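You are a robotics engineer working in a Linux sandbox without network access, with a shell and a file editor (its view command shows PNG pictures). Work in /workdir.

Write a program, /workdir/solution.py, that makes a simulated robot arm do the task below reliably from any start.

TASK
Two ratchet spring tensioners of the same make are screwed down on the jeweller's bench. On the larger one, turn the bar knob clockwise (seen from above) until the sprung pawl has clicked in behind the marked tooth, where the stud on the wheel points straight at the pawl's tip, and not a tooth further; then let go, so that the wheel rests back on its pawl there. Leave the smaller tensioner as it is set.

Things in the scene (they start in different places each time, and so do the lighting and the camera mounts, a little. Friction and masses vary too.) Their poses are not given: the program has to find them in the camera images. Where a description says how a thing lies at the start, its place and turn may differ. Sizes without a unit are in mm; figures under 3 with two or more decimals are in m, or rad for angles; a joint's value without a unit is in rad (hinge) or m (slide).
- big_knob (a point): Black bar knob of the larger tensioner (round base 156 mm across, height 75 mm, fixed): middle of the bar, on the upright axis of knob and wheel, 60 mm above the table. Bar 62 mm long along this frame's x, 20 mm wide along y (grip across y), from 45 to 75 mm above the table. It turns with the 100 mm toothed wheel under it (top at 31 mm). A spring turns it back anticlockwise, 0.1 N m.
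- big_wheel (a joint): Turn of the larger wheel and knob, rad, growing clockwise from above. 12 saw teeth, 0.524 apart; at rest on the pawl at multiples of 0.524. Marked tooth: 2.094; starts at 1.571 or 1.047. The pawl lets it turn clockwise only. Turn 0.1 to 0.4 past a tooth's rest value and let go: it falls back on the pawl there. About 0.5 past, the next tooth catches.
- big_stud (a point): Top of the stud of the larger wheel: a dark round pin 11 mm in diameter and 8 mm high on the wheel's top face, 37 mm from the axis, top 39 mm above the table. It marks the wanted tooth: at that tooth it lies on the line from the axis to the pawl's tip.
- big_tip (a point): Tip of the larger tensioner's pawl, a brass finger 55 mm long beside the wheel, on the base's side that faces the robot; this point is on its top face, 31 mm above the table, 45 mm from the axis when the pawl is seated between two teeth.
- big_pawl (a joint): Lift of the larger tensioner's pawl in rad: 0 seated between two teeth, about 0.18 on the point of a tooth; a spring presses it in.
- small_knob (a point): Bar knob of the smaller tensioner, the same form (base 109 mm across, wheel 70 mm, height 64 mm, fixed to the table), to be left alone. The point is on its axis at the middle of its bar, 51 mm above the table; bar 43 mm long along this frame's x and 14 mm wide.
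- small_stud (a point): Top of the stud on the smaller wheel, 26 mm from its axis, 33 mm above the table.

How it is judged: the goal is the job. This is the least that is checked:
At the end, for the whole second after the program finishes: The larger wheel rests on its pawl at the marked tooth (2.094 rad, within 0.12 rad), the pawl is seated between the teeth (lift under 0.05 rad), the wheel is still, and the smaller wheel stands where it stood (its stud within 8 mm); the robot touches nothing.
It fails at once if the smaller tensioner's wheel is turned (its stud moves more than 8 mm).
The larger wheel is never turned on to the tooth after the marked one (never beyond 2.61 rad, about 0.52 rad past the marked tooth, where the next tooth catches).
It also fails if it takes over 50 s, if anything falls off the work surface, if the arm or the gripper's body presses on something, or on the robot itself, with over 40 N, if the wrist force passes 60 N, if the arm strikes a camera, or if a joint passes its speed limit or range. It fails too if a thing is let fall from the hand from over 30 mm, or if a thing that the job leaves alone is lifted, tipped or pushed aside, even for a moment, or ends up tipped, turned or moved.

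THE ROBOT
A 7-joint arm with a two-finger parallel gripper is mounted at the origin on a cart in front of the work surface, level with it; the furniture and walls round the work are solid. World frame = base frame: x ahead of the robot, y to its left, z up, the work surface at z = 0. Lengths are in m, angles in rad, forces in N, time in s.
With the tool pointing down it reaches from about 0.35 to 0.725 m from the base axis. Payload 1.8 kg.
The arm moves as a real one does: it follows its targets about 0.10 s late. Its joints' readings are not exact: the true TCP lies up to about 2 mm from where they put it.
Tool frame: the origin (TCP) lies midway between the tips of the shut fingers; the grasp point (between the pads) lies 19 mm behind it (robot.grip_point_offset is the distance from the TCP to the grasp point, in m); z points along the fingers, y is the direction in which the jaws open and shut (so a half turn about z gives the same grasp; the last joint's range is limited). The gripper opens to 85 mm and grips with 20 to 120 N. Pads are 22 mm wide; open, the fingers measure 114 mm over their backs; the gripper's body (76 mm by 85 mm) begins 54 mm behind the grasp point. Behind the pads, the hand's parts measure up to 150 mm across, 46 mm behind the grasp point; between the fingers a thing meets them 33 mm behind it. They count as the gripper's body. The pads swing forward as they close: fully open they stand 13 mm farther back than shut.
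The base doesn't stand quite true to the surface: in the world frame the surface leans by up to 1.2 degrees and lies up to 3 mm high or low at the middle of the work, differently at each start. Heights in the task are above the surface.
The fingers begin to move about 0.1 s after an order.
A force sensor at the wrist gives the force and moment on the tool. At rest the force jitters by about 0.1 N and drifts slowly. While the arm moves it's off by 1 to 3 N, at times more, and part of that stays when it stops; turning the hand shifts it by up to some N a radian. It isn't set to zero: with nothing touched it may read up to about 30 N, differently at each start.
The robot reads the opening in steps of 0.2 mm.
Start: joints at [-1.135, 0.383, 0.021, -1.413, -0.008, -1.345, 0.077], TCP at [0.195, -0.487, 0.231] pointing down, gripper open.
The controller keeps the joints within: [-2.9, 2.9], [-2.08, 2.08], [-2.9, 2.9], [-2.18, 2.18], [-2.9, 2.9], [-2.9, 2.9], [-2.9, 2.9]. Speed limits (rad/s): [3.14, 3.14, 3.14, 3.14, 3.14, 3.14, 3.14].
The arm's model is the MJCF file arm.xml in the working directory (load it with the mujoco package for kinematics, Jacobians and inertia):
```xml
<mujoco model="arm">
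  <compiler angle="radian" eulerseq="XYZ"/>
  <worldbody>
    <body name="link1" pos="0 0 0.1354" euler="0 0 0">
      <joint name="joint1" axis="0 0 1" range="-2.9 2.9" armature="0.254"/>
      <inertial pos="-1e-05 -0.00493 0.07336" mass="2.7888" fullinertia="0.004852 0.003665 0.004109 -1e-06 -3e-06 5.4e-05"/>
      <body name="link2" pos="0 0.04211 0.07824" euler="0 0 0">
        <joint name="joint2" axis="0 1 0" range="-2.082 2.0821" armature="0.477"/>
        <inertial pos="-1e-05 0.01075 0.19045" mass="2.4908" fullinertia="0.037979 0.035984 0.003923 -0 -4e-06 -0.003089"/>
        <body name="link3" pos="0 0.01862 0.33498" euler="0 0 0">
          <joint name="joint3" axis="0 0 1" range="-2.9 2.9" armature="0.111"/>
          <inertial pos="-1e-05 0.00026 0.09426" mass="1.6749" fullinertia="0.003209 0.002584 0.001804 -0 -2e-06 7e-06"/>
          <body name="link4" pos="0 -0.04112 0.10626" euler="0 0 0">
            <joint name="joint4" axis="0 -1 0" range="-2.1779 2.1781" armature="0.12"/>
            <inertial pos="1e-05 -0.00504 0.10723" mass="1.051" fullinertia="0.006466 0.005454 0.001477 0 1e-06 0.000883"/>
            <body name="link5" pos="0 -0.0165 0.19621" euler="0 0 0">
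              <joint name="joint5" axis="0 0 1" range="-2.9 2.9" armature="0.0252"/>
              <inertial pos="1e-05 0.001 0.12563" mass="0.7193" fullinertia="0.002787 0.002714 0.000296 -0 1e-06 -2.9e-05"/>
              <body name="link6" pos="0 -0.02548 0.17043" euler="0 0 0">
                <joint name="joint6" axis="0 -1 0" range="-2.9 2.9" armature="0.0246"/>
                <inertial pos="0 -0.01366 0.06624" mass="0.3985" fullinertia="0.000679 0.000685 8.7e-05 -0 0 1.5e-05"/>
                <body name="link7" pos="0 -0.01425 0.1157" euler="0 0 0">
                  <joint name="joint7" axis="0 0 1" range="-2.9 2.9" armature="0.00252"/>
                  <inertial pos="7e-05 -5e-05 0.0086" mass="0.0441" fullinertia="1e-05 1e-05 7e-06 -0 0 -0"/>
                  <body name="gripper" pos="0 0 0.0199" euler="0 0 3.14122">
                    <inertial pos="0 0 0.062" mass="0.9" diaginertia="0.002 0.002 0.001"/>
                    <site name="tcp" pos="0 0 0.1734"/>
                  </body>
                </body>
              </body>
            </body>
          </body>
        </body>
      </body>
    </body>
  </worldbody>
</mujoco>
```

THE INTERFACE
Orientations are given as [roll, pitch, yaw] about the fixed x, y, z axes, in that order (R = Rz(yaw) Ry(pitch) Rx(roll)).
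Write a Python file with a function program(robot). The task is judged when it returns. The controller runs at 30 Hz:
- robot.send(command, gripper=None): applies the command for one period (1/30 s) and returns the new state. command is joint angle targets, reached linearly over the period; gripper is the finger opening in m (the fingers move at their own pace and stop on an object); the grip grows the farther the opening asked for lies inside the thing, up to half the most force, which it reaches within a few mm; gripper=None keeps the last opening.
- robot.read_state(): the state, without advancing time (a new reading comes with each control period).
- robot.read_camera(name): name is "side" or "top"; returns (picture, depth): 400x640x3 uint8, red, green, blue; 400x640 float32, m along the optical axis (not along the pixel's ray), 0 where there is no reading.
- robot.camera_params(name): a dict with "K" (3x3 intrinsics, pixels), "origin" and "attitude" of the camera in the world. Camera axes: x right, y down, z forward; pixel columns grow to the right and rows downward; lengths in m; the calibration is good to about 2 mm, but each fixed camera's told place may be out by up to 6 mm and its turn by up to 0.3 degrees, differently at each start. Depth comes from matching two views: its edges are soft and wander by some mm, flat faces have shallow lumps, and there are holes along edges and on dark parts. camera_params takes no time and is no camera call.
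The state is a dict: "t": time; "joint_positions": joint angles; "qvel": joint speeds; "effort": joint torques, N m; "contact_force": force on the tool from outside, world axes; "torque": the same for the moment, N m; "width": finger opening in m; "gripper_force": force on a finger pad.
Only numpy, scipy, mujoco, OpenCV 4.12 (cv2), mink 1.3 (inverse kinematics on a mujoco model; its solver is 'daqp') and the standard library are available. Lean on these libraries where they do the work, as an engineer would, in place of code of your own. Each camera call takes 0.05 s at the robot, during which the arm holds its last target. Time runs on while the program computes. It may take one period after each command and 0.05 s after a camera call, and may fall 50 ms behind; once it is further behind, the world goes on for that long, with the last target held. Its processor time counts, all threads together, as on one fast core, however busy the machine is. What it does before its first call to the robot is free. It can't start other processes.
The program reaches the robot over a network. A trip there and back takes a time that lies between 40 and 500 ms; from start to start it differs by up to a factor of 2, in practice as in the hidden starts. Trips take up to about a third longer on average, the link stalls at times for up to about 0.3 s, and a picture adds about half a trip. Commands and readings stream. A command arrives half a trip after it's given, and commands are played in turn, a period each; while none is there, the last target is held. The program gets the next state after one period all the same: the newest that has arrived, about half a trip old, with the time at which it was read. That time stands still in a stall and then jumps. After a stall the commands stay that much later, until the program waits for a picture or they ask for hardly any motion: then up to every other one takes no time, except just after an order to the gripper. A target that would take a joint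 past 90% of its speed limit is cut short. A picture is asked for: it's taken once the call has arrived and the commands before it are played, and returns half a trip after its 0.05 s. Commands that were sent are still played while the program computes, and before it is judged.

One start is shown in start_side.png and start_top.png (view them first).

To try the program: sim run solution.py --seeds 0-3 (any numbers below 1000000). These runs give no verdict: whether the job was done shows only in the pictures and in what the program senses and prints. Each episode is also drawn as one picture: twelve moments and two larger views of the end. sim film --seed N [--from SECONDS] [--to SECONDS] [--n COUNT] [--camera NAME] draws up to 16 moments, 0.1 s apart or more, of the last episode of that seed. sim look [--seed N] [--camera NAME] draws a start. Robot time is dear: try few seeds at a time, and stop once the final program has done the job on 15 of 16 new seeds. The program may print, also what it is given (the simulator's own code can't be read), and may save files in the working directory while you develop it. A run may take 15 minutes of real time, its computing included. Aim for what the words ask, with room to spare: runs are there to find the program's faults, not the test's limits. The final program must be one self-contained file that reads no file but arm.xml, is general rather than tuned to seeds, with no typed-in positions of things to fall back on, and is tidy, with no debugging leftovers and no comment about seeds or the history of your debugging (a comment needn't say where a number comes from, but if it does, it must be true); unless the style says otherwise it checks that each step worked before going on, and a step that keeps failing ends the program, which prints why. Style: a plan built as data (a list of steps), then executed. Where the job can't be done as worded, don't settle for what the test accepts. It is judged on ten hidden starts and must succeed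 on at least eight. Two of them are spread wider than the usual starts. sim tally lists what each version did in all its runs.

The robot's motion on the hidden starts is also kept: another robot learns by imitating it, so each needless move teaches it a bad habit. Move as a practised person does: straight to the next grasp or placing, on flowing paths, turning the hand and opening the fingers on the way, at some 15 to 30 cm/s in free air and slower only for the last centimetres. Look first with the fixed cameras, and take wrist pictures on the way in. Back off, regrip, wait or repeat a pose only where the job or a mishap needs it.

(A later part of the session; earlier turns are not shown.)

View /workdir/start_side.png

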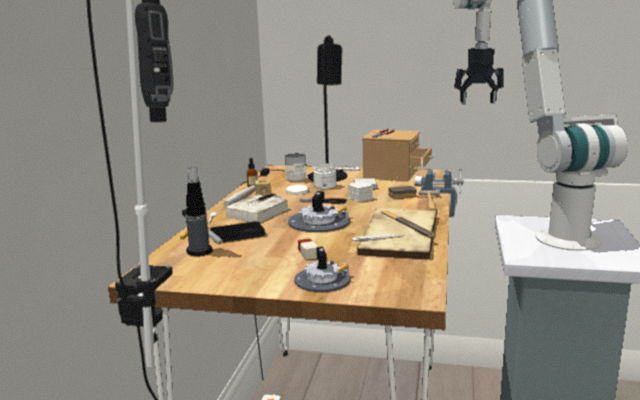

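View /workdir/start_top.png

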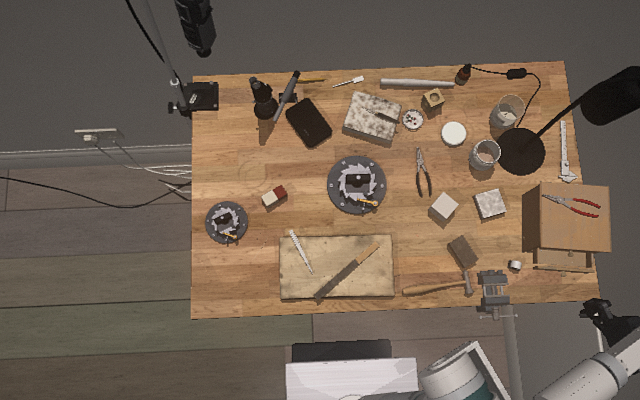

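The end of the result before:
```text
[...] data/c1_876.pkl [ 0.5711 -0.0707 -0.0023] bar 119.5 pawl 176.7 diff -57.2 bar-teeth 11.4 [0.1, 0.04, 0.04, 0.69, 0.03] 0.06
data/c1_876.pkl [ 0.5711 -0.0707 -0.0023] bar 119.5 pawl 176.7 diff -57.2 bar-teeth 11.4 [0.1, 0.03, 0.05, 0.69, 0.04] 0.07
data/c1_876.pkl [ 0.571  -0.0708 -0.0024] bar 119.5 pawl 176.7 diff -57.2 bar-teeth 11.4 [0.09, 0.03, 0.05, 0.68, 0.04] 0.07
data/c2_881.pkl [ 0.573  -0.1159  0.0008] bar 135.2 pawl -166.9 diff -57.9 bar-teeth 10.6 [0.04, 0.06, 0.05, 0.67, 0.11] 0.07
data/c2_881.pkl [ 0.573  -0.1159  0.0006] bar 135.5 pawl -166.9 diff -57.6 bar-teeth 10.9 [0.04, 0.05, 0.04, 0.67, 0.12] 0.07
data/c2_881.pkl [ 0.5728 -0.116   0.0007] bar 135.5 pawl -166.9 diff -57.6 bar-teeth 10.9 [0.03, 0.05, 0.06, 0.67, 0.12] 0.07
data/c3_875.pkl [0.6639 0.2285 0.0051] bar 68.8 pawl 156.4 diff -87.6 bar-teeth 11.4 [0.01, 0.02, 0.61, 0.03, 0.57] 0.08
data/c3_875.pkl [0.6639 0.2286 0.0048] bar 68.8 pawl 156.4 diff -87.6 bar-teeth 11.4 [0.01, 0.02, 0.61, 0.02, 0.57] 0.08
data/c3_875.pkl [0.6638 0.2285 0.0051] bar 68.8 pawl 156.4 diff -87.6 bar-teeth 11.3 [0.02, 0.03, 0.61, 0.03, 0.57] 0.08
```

```bash
cd /workdir; cat > motion_part.py <<'E'


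def teeth_to_go(view, frame, bar, pawl):
    """How many teeth the stud stands anticlockwise of the pawl's tip."""
    dark = [n for n in (0, 1, 2) if stud_darkness(view, frame, pawl + n * TOOTH) > 0.35]
    if not dark:
        raise StepFailed("the stud is not in view")
    # The bar's shadow can be as dark as the stud; the stud's place beside the bar tells them apart.
    return min(dark, key=lambda n: abs(wrap(pawl + n * TOOTH + STUD_TO_BAR - bar, np.pi)))


# ---------------------------------------------------------------- moving

class Arm:
    """Streams tool poses to the robot, one per period."""

    def __init__(self, robot):
        self.robot = robot
        model = mujoco.MjModel.from_xml_path("arm.xml")
        self.target, self.sensed = mink.Configuration(model), mink.Configuration(model)
        self.tool = mink.FrameTask("tcp", "site", position_cost=1.0, orientation_cost=0.3)
        self.posture = mink.PostureTask(model, cost=[0, 0, 0.02, 0, 0, 0, 0])
        self.limits = [mink.ConfigurationLimit(model)]
        self.state = robot.read_state()
        self.target.update(self.state["joint_positions"])
        self.posture.set_target_from_configuration(self.target)
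        self.forces = [self.state["contact_force"]]
        self.zero = self.forces[0]

    def pose(self, measured=False):
        """Position and axes of the tool, as last commanded or as measured."""
        self.sensed.update(self.state["joint_positions"])
        pose = (self.sensed if measured else self.target).get_transform_frame_to_world("tcp", "site")
        return pose.translation(), pose.rotation().as_matrix()

    def send(self, position, axes, opening=None):
        self.tool.set_target(mink.SE3.from_rotation_and_translation(mink.SO3.from_matrix(axes), position))
        for _ in range(3):
            velocity = mink.solve_ik(self.target, [self.tool, self.posture], PERIOD, "daqp", 1e-6, limits=self.limits)
            self.target.integrate_inplace(velocity, PERIOD)
        if np.linalg.norm(self.pose()[0] - position) > 0.003:
            raise StepFailed("the path is out of the arm's reach")
        self.state = self.robot.send(self.target.q, gripper=opening)
        self.forces.append(self.state["contact_force"])

    def tare(self):
        self.zero = np.mean(self.forces[-3:], 0)

    @property
    def force(self):
        return self.forces[-1] - self.zero
E
cat > exp.py <<'E'
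PERIOD=1/30;STUD_TO_BAR=np.pi/3
import pickle,os
def ease(u):
    u=np.clip(u,0,1);return u*u*(3-2*u)
def program(robot):
    arm=Arm(robot);log=[];pics={}
    v=View(robot,'top');F=centre_on_cap(v,find_tensioner(v,find_bench(v)));bar=bar_angle(v,F);pawl=pawl_angle(v,F);n=teeth_to_go(v,F,bar,pawl)
    p0,R0=arm.pose();y0=np.arctan2(R0[1,0],R0[0,0])
    yaw=y0+wrap(bar-y0-.5,np.pi)+.5
    hand=lambda a:F.axes@Rotation.from_euler('xyz',[np.pi,0,a]).as_matrix()
    g=F.to_world(np.array([0,0,.052]));up=F.axes[:,2]
    print(F.origin,n,y0,yaw)
    def S(tag,p,R,w):
        arm.send(p,R,w);s=arm.state;pm,Rm=arm.pose(True)
        log.append(dict(tag=tag,p=p,R=R,w=w,pm=pm,Rm=Rm,s=s,q=arm.target.q.copy()))
    c=BPoly(np.array([p0,p0+(g-p0)*[.5,.5,0],g+up*.2,g+up*.15,g])[:,None],[0,1])
    rv=Rotation.from_matrix(hand(yaw)@R0.T).as_rotvec()
    for u in np.linspace(0,1,130):
        S('reach',c(ease(u)),Rotation.from_rotvec(rv*ease(u/.75)).as_matrix()@R0,.05)
    for i in range(15):S('wait',g,hand(yaw),.05)
    arm.tare();w=.05;d=np.zeros(3)
    for i in range(110):
        f=arm.force;f=f-up*(f@up);m=np.linalg.norm(f)
        if m<12:w=max(w-.0004,.016)
        d+=f*max(m-1.5,0)/max(m,1e-6)*.0003*PERIOD
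        S('grip',g+d,hand(yaw),w)
    A=n*TOOTH+.25
    for u in np.linspace(0,1.2,80):
        f=arm.force;f=f-up*(f@up);m=np.linalg.norm(f)
        d+=f*max(m-1.5,0)/max(m,1e-6)*.0003*PERIOD
        S('turn',g+d,hand(yaw-A*ease(u)),w)
    for i in range(20):S('open',g+d,hand(yaw-A),.05)
    for u in np.linspace(0,1.2,30):S('lift',g+d+up*.1*ease(u),hand(yaw-A),.05)
    D=dict(log=log,zero=arm.zero,F=(F.origin,F.axes),bar=bar,pawl=pawl,n=n)
    for c in('top','side'):D[c]=[robot.read_camera(c)];D[c+'_p']=robot.camera_params(c)
    pickle.dump(D,open('data/e%.0f.pkl'%(F.origin[1]*1000),'wb'))
E
cat vision_part.py motion_part.py exp.py > e1.py; sim run e1.py --seeds 0-1; python -c "import matplotlib; print('mpl')"; ls pics data
```

```text
seed 0: ran (14.72 s)
  peaks (forces smoothed over 0.04 s; joint_speed as a share of its limit): {'wrist_N': 13.09, 'joint_speed': 0.39}
  printed:
    [0.63832457 0.19379091 0.0046502 ] 1 -1.1846234328365113 -1.788962483294188
seed 1: ran (14.84 s)
  peaks (forces smoothed over 0.04 s; joint_speed as a share of its limit): {'wrist_N': 13.89, 'joint_speed': 0.3}
  printed:
    [ 0.57113583 -0.07074925 -0.00229152] 2 -1.1929353376272176 -1.0559241974565698
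seed 0 drawn, picture: /workdir/pics/film_6_0.png
seed 1 drawn, picture: /workdir/pics/film_6_1.png
2 run
data:
c0_877.pkl
c1_876.pkl
c2_881.pkl
c3_875.pkl
e-71.pkl
e194.pkl

pics:
a.png
film_6_0.png
film_6_1.png
Traceback (most recent call last):
  File "<string>", line 1, in <module>
    import matplotlib; print('mpl')
    ^^^^^^^^^^^^^^^^^
ModuleNotFoundError: No module named 'matplotlib'
```

```bash
cd /workdir; cat > lg.py <<'E'
import pickle,sys,numpy as np
np.set_printoptions(precision=1,suppress=True,linewidth=200,floatmode='fixed',sign=' ')
for f in sys.argv[1:]:
    D=pickle.load(open(f,'rb'));L=D['log'];g=[l for l in L if l['tag']=='wait'][0];T0=[l for l in L if l['tag']=='wait'][-1]['s']['torque']
    ya=lambda R:np.degrees(np.arctan2(R[1,0],R[0,0]))
    for l in L[100::4]:
        s=l['s'];R=l['R']
        print(l['tag'],'%.2f'%s['t'],'cmd',(l['p']-g['p'])*1e3,'meas',(l['pm']-g['p'])*1e3,'yaw %.1f %.1f'%(ya(R),ya(l['Rm'])),'w %.1f %.1f gf %.1f'%(l['w']*1e3,s['width']*1e3,s['gripper_force']),'Ftool',(s['contact_force']-D['zero'])@R,'Tz %.3f'%((s['torque']-T0)[2]))
E
python lg.py data/e*.pkl
```

View /workdir/pics/film_6_0.png

```text
reach 3.52 cmd [-0.4 -1.8 67.6] meas [-1.4 -5.7 95.2] yaw -60.5 -60.6 w 50.0 49.9 gf 0.0 Ftool [-1.0  1.1  0.5] Tz 0.005
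reach 3.67 cmd [ 0.2 -0.8 53.2] meas [-0.3 -3.2 79.2] yaw -60.5 -60.5 w 50.0 49.9 gf 0.0 Ftool [-0.4  0.2  0.8] Tz -0.017
reach 3.80 cmd [ 0.4 -0.4 39.5] meas [ 0.3 -1.7 64.3] yaw -60.5 -60.5 w 50.0 49.9 gf 0.0 Ftool [ 0.6 -0.8  0.0] Tz -0.012
reach 3.93 cmd [ 0.4 -0.1 27.2] meas [ 0.5 -0.8 49.9] yaw -60.5 -60.5 w 50.0 49.9 gf 0.0 Ftool [-0.6  0.8  1.8] Tz -0.009
reach 4.07 cmd [ 0.3 -0.0 16.6] meas [ 0.5 -0.4 36.5] yaw -60.5 -60.5 w 50.0 49.9 gf 0.0 Ftool [-0.4 -0.7 -0.0] Tz 0.007
reach 4.20 cmd [ 0.1 -0.0  8.2] meas [ 0.4 -0.2 24.5] yaw -60.5 -60.5 w 50.0 49.9 gf 0.0 Ftool [ 0.3  0.2  0.2] Tz -0.013
reach 4.31 cmd [ 0.0 -0.0  2.6] meas [ 0.2 -0.3 16.2] yaw -60.5 -60.5 w 50.0 49.9 gf 0.0 Ftool [ 0.7 -0.7  0.4] Tz -0.006
reach 4.47 cmd [ 0.0 -0.0  0.1] meas [ 0.1 -0.2  6.8] yaw -60.5 -60.5 w 50.0 49.9 gf 0.0 Ftool [ 0.1 -0.3  0.4] Tz -0.001
wait 4.59 cmd [ 0.0  0.0  0.0] meas [-0.0 -0.2  2.1] yaw -60.5 -60.5 w 50.0 49.9 gf 0.0 Ftool [ 0.3 -0.0  0.1] Tz -0.005
wait 4.72 cmd [ 0.0  0.0  0.0] meas [-0.0 -0.2  0.2] yaw -60.5 -60.5 w 50.0 49.9 gf 0.0 Ftool [ 0.1 -0.1  0.1] Tz -0.015
wait 4.87 cmd [ 0.0  0.0  0.0] meas [ 0.1 -0.2  0.1] yaw -60.5 -60.5 w 50.0 49.9 gf 0.0 Ftool [ 0.1 -0.3  0.1] Tz 0.004
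wait 4.99 cmd [ 0.0  0.0  0.0] meas [ 0.0 -0.2  0.1] yaw -60.5 -60.5 w 50.0 49.9 gf 0.0 Ftool [ 0.1  0.0  0.0] Tz 0.000
grip 5.12 cmd [ 0.0  0.0  0.0] meas [ 0.0 -0.2  0.1] yaw -60.5 -60.5 w 48.4 49.9 gf 0.0 Ftool [ 0.1 -0.1 -0.1] Tz -0.005
grip 5.25 cmd [ 0.0  0.0  0.0] meas [ 0.0 -0.2  0.1] yaw -60.5 -60.5 w 46.8 49.7 gf 0.0 Ftool [-0.0  0.0  0.2] Tz 0.002
grip 5.39 cmd [ 0.0  0.0  0.0] meas [ 0.0 -0.2  0.1] yaw -60.5 -60.5 w 45.2 48.2 gf 0.0 Ftool [-0.1 -0.1  0.1] Tz -0.004
grip 5.53 cmd [ 0.0  0.0  0.0] meas [ 0.0 -0.2  0.1] yaw -60.5 -60.5 w 43.6 46.4 gf 0.0 Ftool [ 0.1 -0.2 -0.2] Tz -0.014
grip 5.64 cmd [ 0.0  0.0  0.0] meas [ 0.0 -0.2  0.1] yaw -60.5 -60.5 w 42.0 45.1 gf 0.0 Ftool [ 0.0 -0.2  0.1] Tz -0.015
grip 5.79 cmd [ 0.0  0.0  0.0] meas [-0.0 -0.2 -0.0] yaw -60.5 -60.5 w 40.4 43.4 gf 0.0 Ftool [ 0.0  0.0  0.2] Tz -0.011
grip 5.93 cmd [ 0.0  0.0  0.0] meas [-0.0 -0.2 -0.1] yaw -60.5 -60.5 w 38.8 41.6 gf 0.0 Ftool [ 0.2 -0.0  0.1] Tz -0.010
grip 6.05 cmd [ 0.0  0.0  0.0] meas [-0.0 -0.2 -0.2] yaw -60.5 -60.5 w 37.2 40.1 gf 0.0 Ftool [-0.1 -0.1  0.0] Tz -0.011
grip 6.19 cmd [ 0.0  0.0  0.0] meas [-0.0 -0.2 -0.2] yaw -60.5 -60.5 w 35.6 38.6 gf 0.0 Ftool [ 0.0 -0.1  0.1] Tz -0.011
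grip 6.33 cmd [ 0.0  0.0  0.0] meas [-0.0 -0.2 -0.2] yaw -60.5 -60.5 w 34.0 36.8 gf 0.0 Ftool [-0.3  0.1  0.1] Tz -0.015
grip 6.46 cmd [ 0.0  0.0  0.0] meas [-0.0 -0.2 -0.1] yaw -60.5 -60.5 w 32.4 35.3 gf 0.0 Ftool [-0.2  0.2 -0.1] Tz -0.007
grip 6.60 cmd [ 0.0  0.0  0.0] meas [-0.0 -0.2 -0.1] yaw -60.5 -60.5 w 30.8 33.6 gf 0.0 Ftool [-0.1 -0.1  0.1] Tz -0.001
grip 6.72 cmd [ 0.0  0.0  0.0] meas [-0.0 -0.2 -0.1] yaw -60.5 -60.5 w 29.2 32.0 gf 0.0 Ftool [ 0.0  0.1  0.1] Tz -0.018
grip 6.87 cmd [ 0.0  0.0  0.0] meas [-0.0 -0.2 -0.2] yaw -60.5 -60.5 w 27.6 30.5 gf 0.0 Ftool [-0.1 -0.1  0.1] Tz -0.019
grip 6.98 cmd [ 0.0  0.0  0.0] meas [-0.0 -0.2 -0.1] yaw -60.5 -60.5 w 26.0 29.0 gf 0.0 Ftool [-0.0  0.0  0.2] Tz -0.011
grip 7.12 cmd [ 0.0  0.0  0.0] meas [-0.0 -0.2 -0.1] yaw -60.5 -60.5 w 24.4 27.3 gf 0.0 Ftool [-0.2  0.1 -0.1] Tz -0.015
grip 7.27 cmd [ 0.0  0.0  0.0] meas [-0.0 -0.2 -0.1] yaw -60.5 -60.5 w 22.8 25.7 gf 0.0 Ftool [ 0.1 -0.1 -0.1] Tz -0.013
grip 7.40 cmd [ 0.0  0.0  0.0] meas [-0.0 -0.2 -0.2] yaw -60.5 -60.5 w 21.2 24.0 gf 0.0 Ftool [ 0.1 -0.1 -0.0] Tz -0.014
grip 7.53 cmd [ 0.0  0.0  0.0] meas [ 0.5  0.2 -0.1] yaw -60.5 -60.5 w 19.6 22.5 gf 0.7 Ftool [ 0.4 -1.2  0.1] Tz -0.033
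grip 7.65 cmd [ 0.0  0.0 -0.0] meas [ 1.2  0.6 -0.1] yaw -60.5 -60.5 w 18.0 20.9 gf 1.1 Ftool [ 1.4 -3.2  0.3] Tz -0.035
grip 7.80 cmd [ 0.1  0.0 -0.0] meas [ 1.5  0.8  0.0] yaw -60.5 -60.6 w 16.4 19.6 gf 21.1 Ftool [ 1.5 -4.1 -0.9] Tz -0.105
grip 7.93 cmd [ 0.2  0.0 -0.0] meas [ 1.5  0.8  0.1] yaw -60.5 -60.6 w 16.0 19.0 gf 59.0 Ftool [ 1.3 -4.0 -2.4] Tz -0.124
grip 8.06 cmd [ 0.4  0.1 -0.0] meas [ 1.5  0.8  0.1] yaw -60.5 -60.6 w 16.0 19.0 gf 59.0 Ftool [ 1.1 -3.9 -2.7] Tz -0.144
grip 8.20 cmd [ 0.5  0.1 -0.0] meas [ 1.5  0.8  0.1] yaw -60.5 -60.5 w 16.0 19.0 gf 58.7 Ftool [ 2.1 -5.2 -1.6] Tz -0.145
grip 8.32 cmd [ 0.6  0.1 -0.0] meas [ 1.5  0.8  0.1] yaw -60.5 -60.5 w 16.0 19.0 gf 58.7 Ftool [ 2.2 -5.4 -1.6] Tz -0.132
grip 8.47 cmd [ 0.8  0.1 -0.0] meas [ 1.5  0.8  0.1] yaw -60.5 -60.5 w 16.0 19.0 gf 58.9 Ftool [ 2.3 -5.4 -2.8] Tz -0.135
grip 8.60 cmd [ 1.0  0.1 -0.0] meas [ 1.5  0.8  0.1] yaw -60.5 -60.5 w 16.0 19.0 gf 58.9 Ftool [ 1.8 -5.2 -2.9] Tz -0.116
turn 8.71 cmd [ 1.1  0.2 -0.0] meas [ 1.5  0.8  0.1] yaw -60.6 -60.5 w 16.0 19.0 gf 59.0 Ftool [ 1.9 -4.8 -3.1] Tz -0.129
turn 8.87 cmd [ 1.3  0.2 -0.0] meas [ 1.5  0.8  0.1] yaw -61.7 -60.5 w 16.0 19.0 gf 59.0 Ftool [ 1.7 -4.7 -3.3] Tz -0.123
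turn 9.00 cmd [ 1.4  0.2 -0.0] meas [ 1.5  0.8  0.1] yaw -64.3 -60.7 w 16.0 19.0 gf 59.0 Ftool [ 1.2 -4.7 -3.4] Tz -0.009
turn 9.12 cmd [ 1.5  0.2 -0.0] meas [ 1.6  0.8  0.1] yaw -68.1 -61.7 w 16.0 19.0 gf 59.0 Ftool [ 0.3 -4.5 -3.8] Tz 0.131
turn 9.27 cmd [ 1.7  0.3 -0.0] meas [ 1.9  0.9  0.1] yaw -72.8 -64.8 w 16.0 19.0 gf 59.0 Ftool [-0.3 -5.4 -3.1] Tz 0.153
turn 9.39 cmd [ 1.8  0.3 -0.0] meas [ 2.3  1.1  0.1] yaw -78.4 -68.5 w 16.0 19.0 gf 58.9 Ftool [-0.5 -5.6 -2.3] Tz 0.183
turn 9.53 cmd [ 2.0  0.4 -0.0] meas [ 2.9  1.3  0.1] yaw -84.5 -73.4 w 16.0 19.0 gf 58.8 Ftool [-1.1 -6.3 -1.9] Tz 0.225
turn 9.64 cmd [ 2.2  0.4 -0.0] meas [ 3.4  1.5  0.1] yaw -91.1 -78.3 w 16.0 19.0 gf 58.7 Ftool [-1.4 -7.5 -1.2] Tz 0.229
turn 9.80 cmd [ 2.5  0.5 -0.0] meas [ 4.3  1.6  0.1] yaw -97.8 -85.7 w 16.0 19.0 gf 58.6 Ftool [-2.1 -9.2 -1.6] Tz 0.262
turn 9.93 cmd [ 2.9  0.5 -0.0] meas [ 5.0  1.6  0.1] yaw -104.5 -91.9 w 16.0 19.0 gf 58.5 Ftool [-3.7 -9.8  1.0] Tz 0.211
turn 10.06 cmd [ 3.3  0.6 -0.1] meas [ 5.8  1.5  0.1] yaw -111.1 -98.5 w 16.0 19.0 gf 58.6 Ftool [ -5.8 -11.1   0.9] Tz 0.324
turn 10.19 cmd [ 3.7  0.6 -0.1] meas [ 6.6  1.4  0.1] yaw -117.2 -105.2 w 16.0 19.0 gf 58.6 Ftool [ -7.2 -10.6   1.1] Tz 0.345
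turn 10.33 cmd [ 4.2  0.6 -0.1] meas [ 7.4  1.1  0.1] yaw -122.7 -112.0 w 16.0 19.0 gf 58.6 Ftool [ -7.4 -11.6   2.5] Tz 0.366
turn 10.45 cmd [ 4.7  0.6 -0.1] meas [ 8.0  0.8  0.1] yaw -127.4 -117.3 w 16.0 19.0 gf 58.6 Ftool [ -8.3 -10.2   1.4] Tz 0.362
turn 10.60 cmd [ 5.1  0.6 -0.1] meas [ 8.7  0.5  0.1] yaw -131.2 -123.2 w 16.0 19.0 gf 58.7 Ftool [ -8.9 -10.3   2.3] Tz 0.374
turn 10.72 cmd [ 5.6  0.6 -0.1] meas [ 9.1  0.2  0.0] yaw -133.7 -127.4 w 16.0 19.0 gf 58.7 Ftool [-8.0 -8.9  2.1] Tz 0.393
turn 10.86 cmd [ 6.0  0.6 -0.1] meas [ 9.4 -0.1  0.0] yaw -134.8 -130.9 w 16.0 19.0 gf 58.8 Ftool [-8.3 -8.2  1.4] Tz 0.399
turn 11.00 cmd [ 6.4  0.6 -0.1] meas [ 9.6 -0.3  0.0] yaw -134.8 -133.1 w 16.0 19.0 gf 58.9 Ftool [-7.3 -8.7  1.4] Tz 0.395
turn 11.13 cmd [ 6.8  0.6 -0.1] meas [ 9.7 -0.3  0.0] yaw -134.8 -133.9 w 16.0 19.0 gf 59.0 Ftool [-7.3 -7.8  1.0] Tz 0.397
turn 11.27 cmd [ 7.1  0.6 -0.1] meas [ 9.7 -0.3  0.0] yaw -134.8 -134.0 w 16.0 19.0 gf 59.1 Ftool [-6.7 -7.3  0.7] Tz 0.368
open 11.38 cmd [ 7.3  0.6 -0.1] meas [ 9.8 -0.4  0.0] yaw -134.8 -134.0 w 50.0 19.0 gf 59.1 Ftool [-6.4 -6.9  0.1] Tz 0.370
open 11.53 cmd [ 7.3  0.6 -0.1] meas [ 9.8 -0.4  0.0] yaw -134.8 -134.0 w 50.0 19.0 gf 59.2 Ftool [-5.8 -6.4 -0.4] Tz 0.365
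open 11.67 cmd [ 7.3  0.6 -0.1] meas [ 5.5  0.7 -0.8] yaw -134.8 -134.4 w 50.0 32.3 gf 0.0 Ftool [ 1.6  0.6  0.6] Tz 0.185
open 11.78 cmd [ 7.3  0.6 -0.1] meas [ 5.0 -0.1 -0.8] yaw -134.8 -134.5 w 50.0 49.1 gf 0.0 Ftool [ 0.6  0.2  0.4] Tz 0.173
open 11.93 cmd [ 7.3  0.6 -0.1] meas [ 6.3 -0.3 -0.8] yaw -134.8 -134.7 w 50.0 49.9 gf 0.0 Ftool [ 0.7  0.2 -0.2] Tz 0.186
lift 12.07 cmd [ 7.3  0.6  0.4] meas [ 6.7 -0.7 -0.8] yaw -134.8 -134.7 w 50.0 49.9 gf 0.0 Ftool [ 1.0  0.1  0.1] Tz 0.178
lift 12.19 cmd [  7.5   0.6  10.9] meas [ 6.8 -0.5 -0.9] yaw -134.8 -134.8 w 50.0 49.9 gf 0.0 Ftool [ 0.8  0.6 -0.2] Tz 0.191
lift 12.32 cmd [  7.8   0.5  31.1] meas [ 6.7  0.0 -0.4] yaw -134.8 -134.8 w 50.0 49.9 gf 0.0 Ftool [ 0.1 -0.6  1.3] Tz 0.173
lift 12.45 cmd [  8.3   0.5  55.5] meas [  3.3   0.4  10.7] yaw -134.8 -134.8 w 50.0 49.9 gf 0.0 Ftool [ 0.4  0.6  0.4] Tz 0.174
lift 12.59 cmd [  8.7   0.4  78.7] meas [ 7.1 -0.1 34.7] yaw -134.8 -134.9 w 50.0 49.9 gf 0.0 Ftool [-0.8  0.4  0.3] Tz 0.191
lift 12.73 cmd [  8.9   0.4  95.2] meas [ 7.8 -0.2 60.7] yaw -134.8 -134.9 w 50.0 49.9 gf 0.0 Ftool [ 1.6  0.1 -1.2] Tz 0.178
lift 12.86 cmd [  9.0   0.4  99.9] meas [ 8.4 -0.2 81.2] yaw -134.8 -134.9 w 50.0 49.9 gf 0.0 Ftool [ 0.8  0.5  0.1] Tz 0.169
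lift 12.99 cmd [  9.0   0.4  99.9] meas [ 8.8 -0.2 95.5] yaw -134.8 -134.9 w 50.0 49.9 gf 0.0 Ftool [ 0.9 -0.5 -0.9] Tz 0.172
reach 3.52 cmd [-1.7 -3.5 67.6] meas [-5.4 -8.0 92.7] yaw -102.5 -102.3 w 50.0 49.9 gf 0.0 Ftool [-0.4 -0.3  0.9] Tz -0.003
reach 3.65 cmd [-0.7 -1.8 53.2] meas [-0.8 -4.1 79.9] yaw -102.5 -102.5 w 50.0 49.9 gf 0.0 Ftool [ 0.2  0.3  0.1] Tz 0.012
reach 3.78 cmd [-0.3 -0.9 39.5] meas [-0.2 -2.2 64.3] yaw -102.5 -102.5 w 50.0 49.9 gf 0.0 Ftool [ 0.5 -0.2 -0.7] Tz 0.004
reach 3.92 cmd [-0.1 -0.5 27.2] meas [ 0.1 -1.3 49.5] yaw -102.5 -102.5 w 50.0 49.9 gf 0.0 Ftool [-0.1 -0.3  0.9] Tz 0.004
reach 4.05 cmd [-0.0 -0.2 16.6] meas [ 0.1 -0.7 35.9] yaw -102.5 -102.5 w 50.0 49.9 gf 0.0 Ftool [ 0.2 -0.2 -0.1] Tz -0.000
reach 4.18 cmd [ 0.0 -0.1  8.2] meas [ 0.1 -0.4 23.9] yaw -102.5 -102.5 w 50.0 49.9 gf 0.0 Ftool [ 1.1 -0.5  0.1] Tz 0.003
reach 4.32 cmd [ 0.0 -0.0  2.6] meas [ 0.1 -0.2 14.0] yaw -102.5 -102.5 w 50.0 49.9 gf 0.0 Ftool [ 0.0 -0.1  0.2] Tz 0.003
reach 4.45 cmd [ 0.0 -0.0  0.1] meas [ 0.0 -0.1  6.4] yaw -102.5 -102.5 w 50.0 49.9 gf 0.0 Ftool [-0.3 -0.3  0.6] Tz 0.003
wait 4.57 cmd [ 0.0  0.0  0.0] meas [-0.0 -0.0  2.1] yaw -102.5 -102.5 w 50.0 49.9 gf 0.0 Ftool [-0.0 -0.3  0.4] Tz -0.005
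wait 4.72 cmd [ 0.0  0.0  0.0] meas [ 0.0 -0.0  0.2] yaw -102.5 -102.5 w 50.0 49.9 gf 0.0 Ftool [ 0.1  0.1  0.0] Tz 0.010
wait 4.85 cmd [ 0.0  0.0  0.0] meas [ 0.1 -0.1  0.1] yaw -102.5 -102.5 w 50.0 49.9 gf 0.0 Ftool [ 0.3 -0.0  0.1] Tz -0.013
wait 4.98 cmd [ 0.0  0.0  0.0] meas [ 0.1 -0.1  0.1] yaw -102.5 -102.5 w 50.0 49.9 gf 0.0 Ftool [ 0.0  0.0  0.1] Tz 0.000
grip 5.11 cmd [ 0.0  0.0  0.0] meas [ 0.1 -0.0  0.1] yaw -102.5 -102.5 w 48.4 49.9 gf 0.0 Ftool [ 0.3  0.1 -0.2] Tz -0.003
grip 5.24 cmd [ 0.0  0.0  0.0] meas [ 0.1 -0.0  0.1] yaw -102.5 -102.5 w 46.8 49.3 gf 0.0 Ftool [ 0.3  0.1 -0.0] Tz -0.005
grip 5.38 cmd [ 0.0  0.0  0.0] meas [ 0.1 -0.1  0.1] yaw -102.5 -102.5 w 45.2 47.7 gf 0.0 Ftool [ 0.1 -0.0 -0.2] Tz 0.001
grip 5.52 cmd [ 0.0  0.0  0.0] meas [ 0.1 -0.0  0.1] yaw -102.5 -102.5 w 43.6 46.0 gf 0.0 Ftool [ 0.3  0.2 -0.2] Tz -0.008
grip 5.65 cmd [ 0.0  0.0  0.0] meas [ 0.1 -0.0  0.1] yaw -102.5 -102.5 w 42.0 44.5 gf 0.0 Ftool [ 0.1  0.2 -0.2] Tz -0.006
grip 5.78 cmd [ 0.0  0.0  0.0] meas [ 0.1 -0.1 -0.0] yaw -102.5 -102.5 w 40.4 42.9 gf 0.0 Ftool [ 0.5 -0.1 -0.1] Tz 0.011
grip 5.91 cmd [ 0.0  0.0  0.0] meas [ 0.0 -0.0 -0.1] yaw -102.5 -102.5 w 38.8 41.4 gf 0.0 Ftool [ 0.1  0.1  0.1] Tz -0.021
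grip 6.05 cmd [ 0.0  0.0  0.0] meas [-0.1 -0.1 -0.2] yaw -102.5 -102.5 w 37.2 39.7 gf 0.0 Ftool [ 0.2  0.1 -0.1] Tz 0.007
grip 6.18 cmd [ 0.0  0.0  0.0] meas [-0.2 -0.2 -0.4] yaw -102.5 -102.5 w 35.6 38.2 gf 0.0 Ftool [ 0.1  0.1 -0.1] Tz 0.005
grip 6.31 cmd [ 0.0  0.0  0.0] meas [-0.2 -0.2 -0.4] yaw -102.5 -102.5 w 34.0 36.6 gf 0.0 Ftool [ 0.1  0.1  0.3] Tz -0.007
grip 6.45 cmd [ 0.0  0.0  0.0] meas [-0.2 -0.2 -0.4] yaw -102.5 -102.5 w 32.4 34.9 gf 0.0 Ftool [-0.0  0.0  0.1] Tz -0.010
grip 6.58 cmd [ 0.0  0.0  0.0] meas [-0.2 -0.2 -0.4] yaw -102.5 -102.5 w 30.8 33.4 gf 0.0 Ftool [ 0.1  0.0  0.2] Tz 0.007
grip 6.72 cmd [ 0.0  0.0  0.0] meas [-0.2 -0.2 -0.4] yaw -102.5 -102.5 w 29.2 31.6 gf 0.0 Ftool [ 0.2  0.1 -0.0] Tz -0.004
grip 6.85 cmd [ 0.0  0.0  0.0] meas [-0.2 -0.2 -0.4] yaw -102.5 -102.5 w 27.6 30.1 gf 0.0 Ftool [ 0.0 -0.2 -0.1] Tz 0.003
grip 6.98 cmd [ 0.0  0.0  0.0] meas [-1.0 -0.2 -0.4] yaw -102.5 -102.5 w 26.0 28.6 gf 0.0 Ftool [-0.1  0.3 -0.4] Tz 0.015
grip 7.12 cmd [ 0.0  0.0  0.0] meas [-1.9 -0.5 -0.4] yaw -102.5 -102.4 w 24.4 26.8 gf 0.2 Ftool [ 0.1  1.0 -0.6] Tz 0.005
grip 7.25 cmd [-0.0 -0.0  0.0] meas [-2.6 -0.2 -0.4] yaw -102.5 -102.1 w 22.8 25.3 gf 1.3 Ftool [ 1.0  2.8 -1.9] Tz -0.002
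grip 7.38 cmd [-0.1 -0.0 -0.0] meas [-3.3  0.1 -0.5] yaw -102.5 -102.1 w 21.2 23.8 gf 1.9 Ftool [ 1.6  4.1 -3.6] Tz 0.007
grip 7.51 cmd [-0.2 -0.0 -0.0] meas [-4.1  0.3 -0.6] yaw -102.5 -102.0 w 19.6 22.2 gf 2.6 Ftool [ 2.1  5.9 -4.9] Tz 0.036
grip 7.64 cmd [-0.4 -0.1 -0.0] meas [-4.8  0.6 -0.8] yaw -102.5 -102.0 w 18.0 20.7 gf 3.3 Ftool [ 2.5  6.9 -6.2] Tz 0.007
grip 7.78 cmd [-0.7 -0.1 -0.0] meas [-5.1  0.7 -0.8] yaw -102.5 -102.0 w 16.4 19.4 gf 30.9 Ftool [ 2.4  7.5 -7.8] Tz 0.008
grip 7.92 cmd [-0.9 -0.1 -0.0] meas [-5.1  0.7 -0.7] yaw -102.5 -102.0 w 16.0 19.0 gf 58.6 Ftool [ 2.1  7.5 -9.4] Tz -0.007
grip 8.04 cmd [-1.2 -0.1 -0.0] meas [-5.1  0.7 -0.7] yaw -102.5 -102.1 w 16.0 19.0 gf 58.7 Ftool [  1.8   6.8 -10.3] Tz -0.007
grip 8.18 cmd [-1.4 -0.1  0.0] meas [-5.1  0.7 -0.8] yaw -102.5 -102.1 w 16.0 19.0 gf 58.8 Ftool [  1.5   6.0 -11.3] Tz -0.014
grip 8.32 cmd [-1.5 -0.1  0.0] meas [-5.1  0.7 -0.8] yaw -102.5 -102.1 w 16.0 19.0 gf 58.8 Ftool [  1.2   5.7 -11.3] Tz 0.007
grip 8.45 cmd [-1.7 -0.1  0.0] meas [-5.1  0.7 -0.8] yaw -102.5 -102.1 w 16.0 19.0 gf 58.8 Ftool [  1.0   5.3 -11.3] Tz 0.004
grip 8.57 cmd [-1.9 -0.1  0.0] meas [-5.1  0.7 -0.8] yaw -102.5 -102.1 w 16.0 19.0 gf 58.7 Ftool [  1.1   5.0 -10.9] Tz -0.009
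turn 8.72 cmd [-2.0 -0.1  0.0] meas [-5.1  0.7 -0.8] yaw -102.5 -102.1 w 16.0 19.0 gf 58.7 Ftool [  0.9   4.6 -10.9] Tz -0.002
turn 8.84 cmd [-2.1 -0.1  0.0] meas [-5.2  0.7 -0.8] yaw -103.2 -102.1 w 16.0 19.0 gf 58.7 Ftool [  0.8   4.4 -10.7] Tz 0.002
turn 8.98 cmd [-2.2 -0.1  0.0] meas [-5.2  0.7 -0.8] yaw -104.8 -102.1 w 16.0 19.0 gf 58.7 Ftool [  1.0   4.2 -10.8] Tz 0.029
turn 9.12 cmd [-2.4 -0.1  0.0] meas [-5.2  0.7 -0.8] yaw -107.0 -103.1 w 16.0 19.0 gf 58.7 Ftool [  1.5   4.2 -10.6] Tz 0.122
turn 9.24 cmd [-2.5 -0.1  0.0] meas [-5.2  0.7 -0.8] yaw -109.8 -104.9 w 16.0 19.0 gf 58.7 Ftool [  1.2   3.9 -10.2] Tz 0.127
turn 9.38 cmd [-2.6 -0.1  0.0] meas [-5.3  0.7 -0.8] yaw -113.2 -107.4 w 16.0 19.0 gf 58.7 Ftool [  1.4   3.5 -10.5] Tz 0.141
turn 9.45 cmd [-2.7 -0.1  0.0] meas [-5.4  0.7 -0.8] yaw -116.8 -109.0 w 16.0 19.0 gf 58.7 Ftool [  1.6   3.4 -10.7] Tz 0.123
turn 9.65 cmd [-2.7 -0.1  0.0] meas [-5.5  0.8 -0.8] yaw -120.7 -113.3 w 16.0 19.0 gf 58.7 Ftool [  2.3   2.5 -10.6] Tz 0.135
turn 9.78 cmd [-2.8 -0.1  0.0] meas [-5.5  0.8 -0.8] yaw -124.7 -116.5 w 16.0 19.0 gf 58.7 Ftool [  2.1   3.0 -10.3] Tz 0.140
turn 9.92 cmd [-2.9 -0.1  0.0] meas [-5.6  0.9 -0.8] yaw -128.8 -120.6 w 16.0 19.0 gf 58.7 Ftool [  2.2   3.0 -10.0] Tz 0.119
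turn 10.05 cmd [-3.0 -0.1  0.0] meas [-5.7  0.9 -0.8] yaw -132.7 -124.6 w 16.0 19.0 gf 58.7 Ftool [  2.2   3.0 -10.0] Tz 0.145
turn 10.18 cmd [-3.1 -0.1  0.0] meas [-5.8  1.0 -0.8] yaw -136.3 -128.4 w 16.0 19.0 gf 58.7 Ftool [  2.5   2.6 -10.3] Tz 0.110
turn 10.32 cmd [-3.2 -0.1  0.0] meas [-5.9  1.1 -0.7] yaw -139.6 -132.5 w 16.0 19.0 gf 58.7 Ftool [  3.3   1.6 -10.3] Tz 0.052
turn 10.45 cmd [-3.3 -0.1  0.0] meas [-5.9  1.1 -0.7] yaw -142.4 -136.1 w 16.0 19.0 gf 58.7 Ftool [ 2.8  2.3 -9.8] Tz 0.118
turn 10.57 cmd [-3.3 -0.2  0.0] meas [-6.0  1.2 -0.7] yaw -144.6 -139.1 w 16.0 19.0 gf 58.7 Ftool [  3.2   1.4 -10.6] Tz 0.114
turn 10.71 cmd [-3.4 -0.2  0.0] meas [-6.0  1.3 -0.8] yaw -146.1 -141.8 w 16.0 19.0 gf 58.7 Ftool [  3.0   1.1 -10.6] Tz 0.114
turn 10.84 cmd [-3.5 -0.2  0.0] meas [-6.1  1.3 -0.7] yaw -146.8 -144.0 w 16.0 19.0 gf 58.7 Ftool [ 3.1  1.2 -9.8] Tz 0.124
turn 10.97 cmd [-3.5 -0.2  0.0] meas [-6.1  1.4 -0.7] yaw -146.8 -145.3 w 16.0 19.0 gf 58.3 Ftool [ 0.2  0.1 -5.4] Tz 0.104
turn 11.12 cmd [-3.5 -0.2  0.0] meas [-6.1  1.4 -0.7] yaw -146.8 -146.2 w 16.0 19.0 gf 58.5 Ftool [ 0.1 -0.2 -4.2] Tz 0.100
turn 11.24 cmd [-3.5 -0.2  0.0] meas [-6.1  1.4 -0.7] yaw -146.8 -146.5 w 16.0 19.0 gf 58.4 Ftool [-0.2  0.4 -3.4] Tz 0.090
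open 11.38 cmd [-3.5 -0.2  0.0] meas [-6.1  1.4 -0.7] yaw -146.8 -146.7 w 50.0 19.0 gf 58.5 Ftool [ 1.2  1.0 -3.8] Tz 0.083
open 11.51 cmd [-3.5 -0.2  0.0] meas [-6.1  1.4 -0.7] yaw -146.8 -146.7 w 50.0 19.0 gf 58.5 Ftool [ 2.3  1.7 -4.2] Tz 0.091
open 11.65 cmd [-3.5 -0.2  0.0] meas [-2.9 -3.3 -1.3] yaw -146.8 -146.6 w 50.0 37.3 gf 0.0 Ftool [ 0.0 -1.9 -1.0] Tz -0.016
open 11.78 cmd [-3.5 -0.2  0.0] meas [-1.3 -3.3 -1.0] yaw -146.8 -146.7 w 50.0 49.9 gf 0.0 Ftool [ 0.3 -1.4 -0.1] Tz -0.034
open 11.92 cmd [-3.5 -0.2  0.0] meas [-1.8 -2.8 -1.0] yaw -146.8 -146.7 w 50.0 49.9 gf 0.0 Ftool [-0.2 -1.5 -0.2] Tz -0.018
lift 12.05 cmd [-3.5 -0.2  0.5] meas [-1.6 -2.8 -0.7] yaw -146.8 -146.6 w 50.0 49.9 gf 0.0 Ftool [ 0.3 -1.0  0.3] Tz -0.026
lift 12.17 cmd [-3.5 -0.3 11.1] meas [-1.4 -3.1 -0.7] yaw -146.8 -146.6 w 50.0 49.9 gf 0.0 Ftool [ 0.3 -1.4  0.1] Tz -0.043
lift 12.32 cmd [-3.5 -0.6 31.3] meas [-3.0 -2.4  1.5] yaw -146.8 -146.7 w 50.0 49.9 gf 0.0 Ftool [-0.2 -1.0  1.4] Tz -0.034
lift 12.44 cmd [-3.4 -0.8 55.7] meas [-3.7 -2.0 16.8] yaw -146.8 -146.7 w 50.0 49.9 gf 0.0 Ftool [ 0.9  0.2 -0.3] Tz -0.034
lift 12.58 cmd [-3.4 -1.1 78.8] meas [-2.8 -1.6 42.2] yaw -146.8 -146.7 w 50.0 49.9 gf 0.0 Ftool [-0.1 -0.6  0.0] Tz -0.037
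lift 12.71 cmd [-3.4 -1.3 95.3] meas [-2.9 -1.4 63.8] yaw -146.8 -146.7 w 50.0 49.9 gf 0.0 Ftool [ 1.2 -1.6 -0.5] Tz -0.037
lift 12.84 cmd [ -3.4  -1.3 100.0] meas [-2.5 -2.0 84.9] yaw -146.8 -146.7 w 50.0 49.9 gf 0.0 Ftool [ 0.9 -0.5 -0.8] Tz -0.025
lift 12.98 cmd [ -3.4  -1.3 100.0] meas [-2.7 -1.8 97.5] yaw -146.8 -146.7 w 50.0 49.9 gf 0.0 Ftool [ 0.4 -1.5 -1.0] Tz -0.031
```

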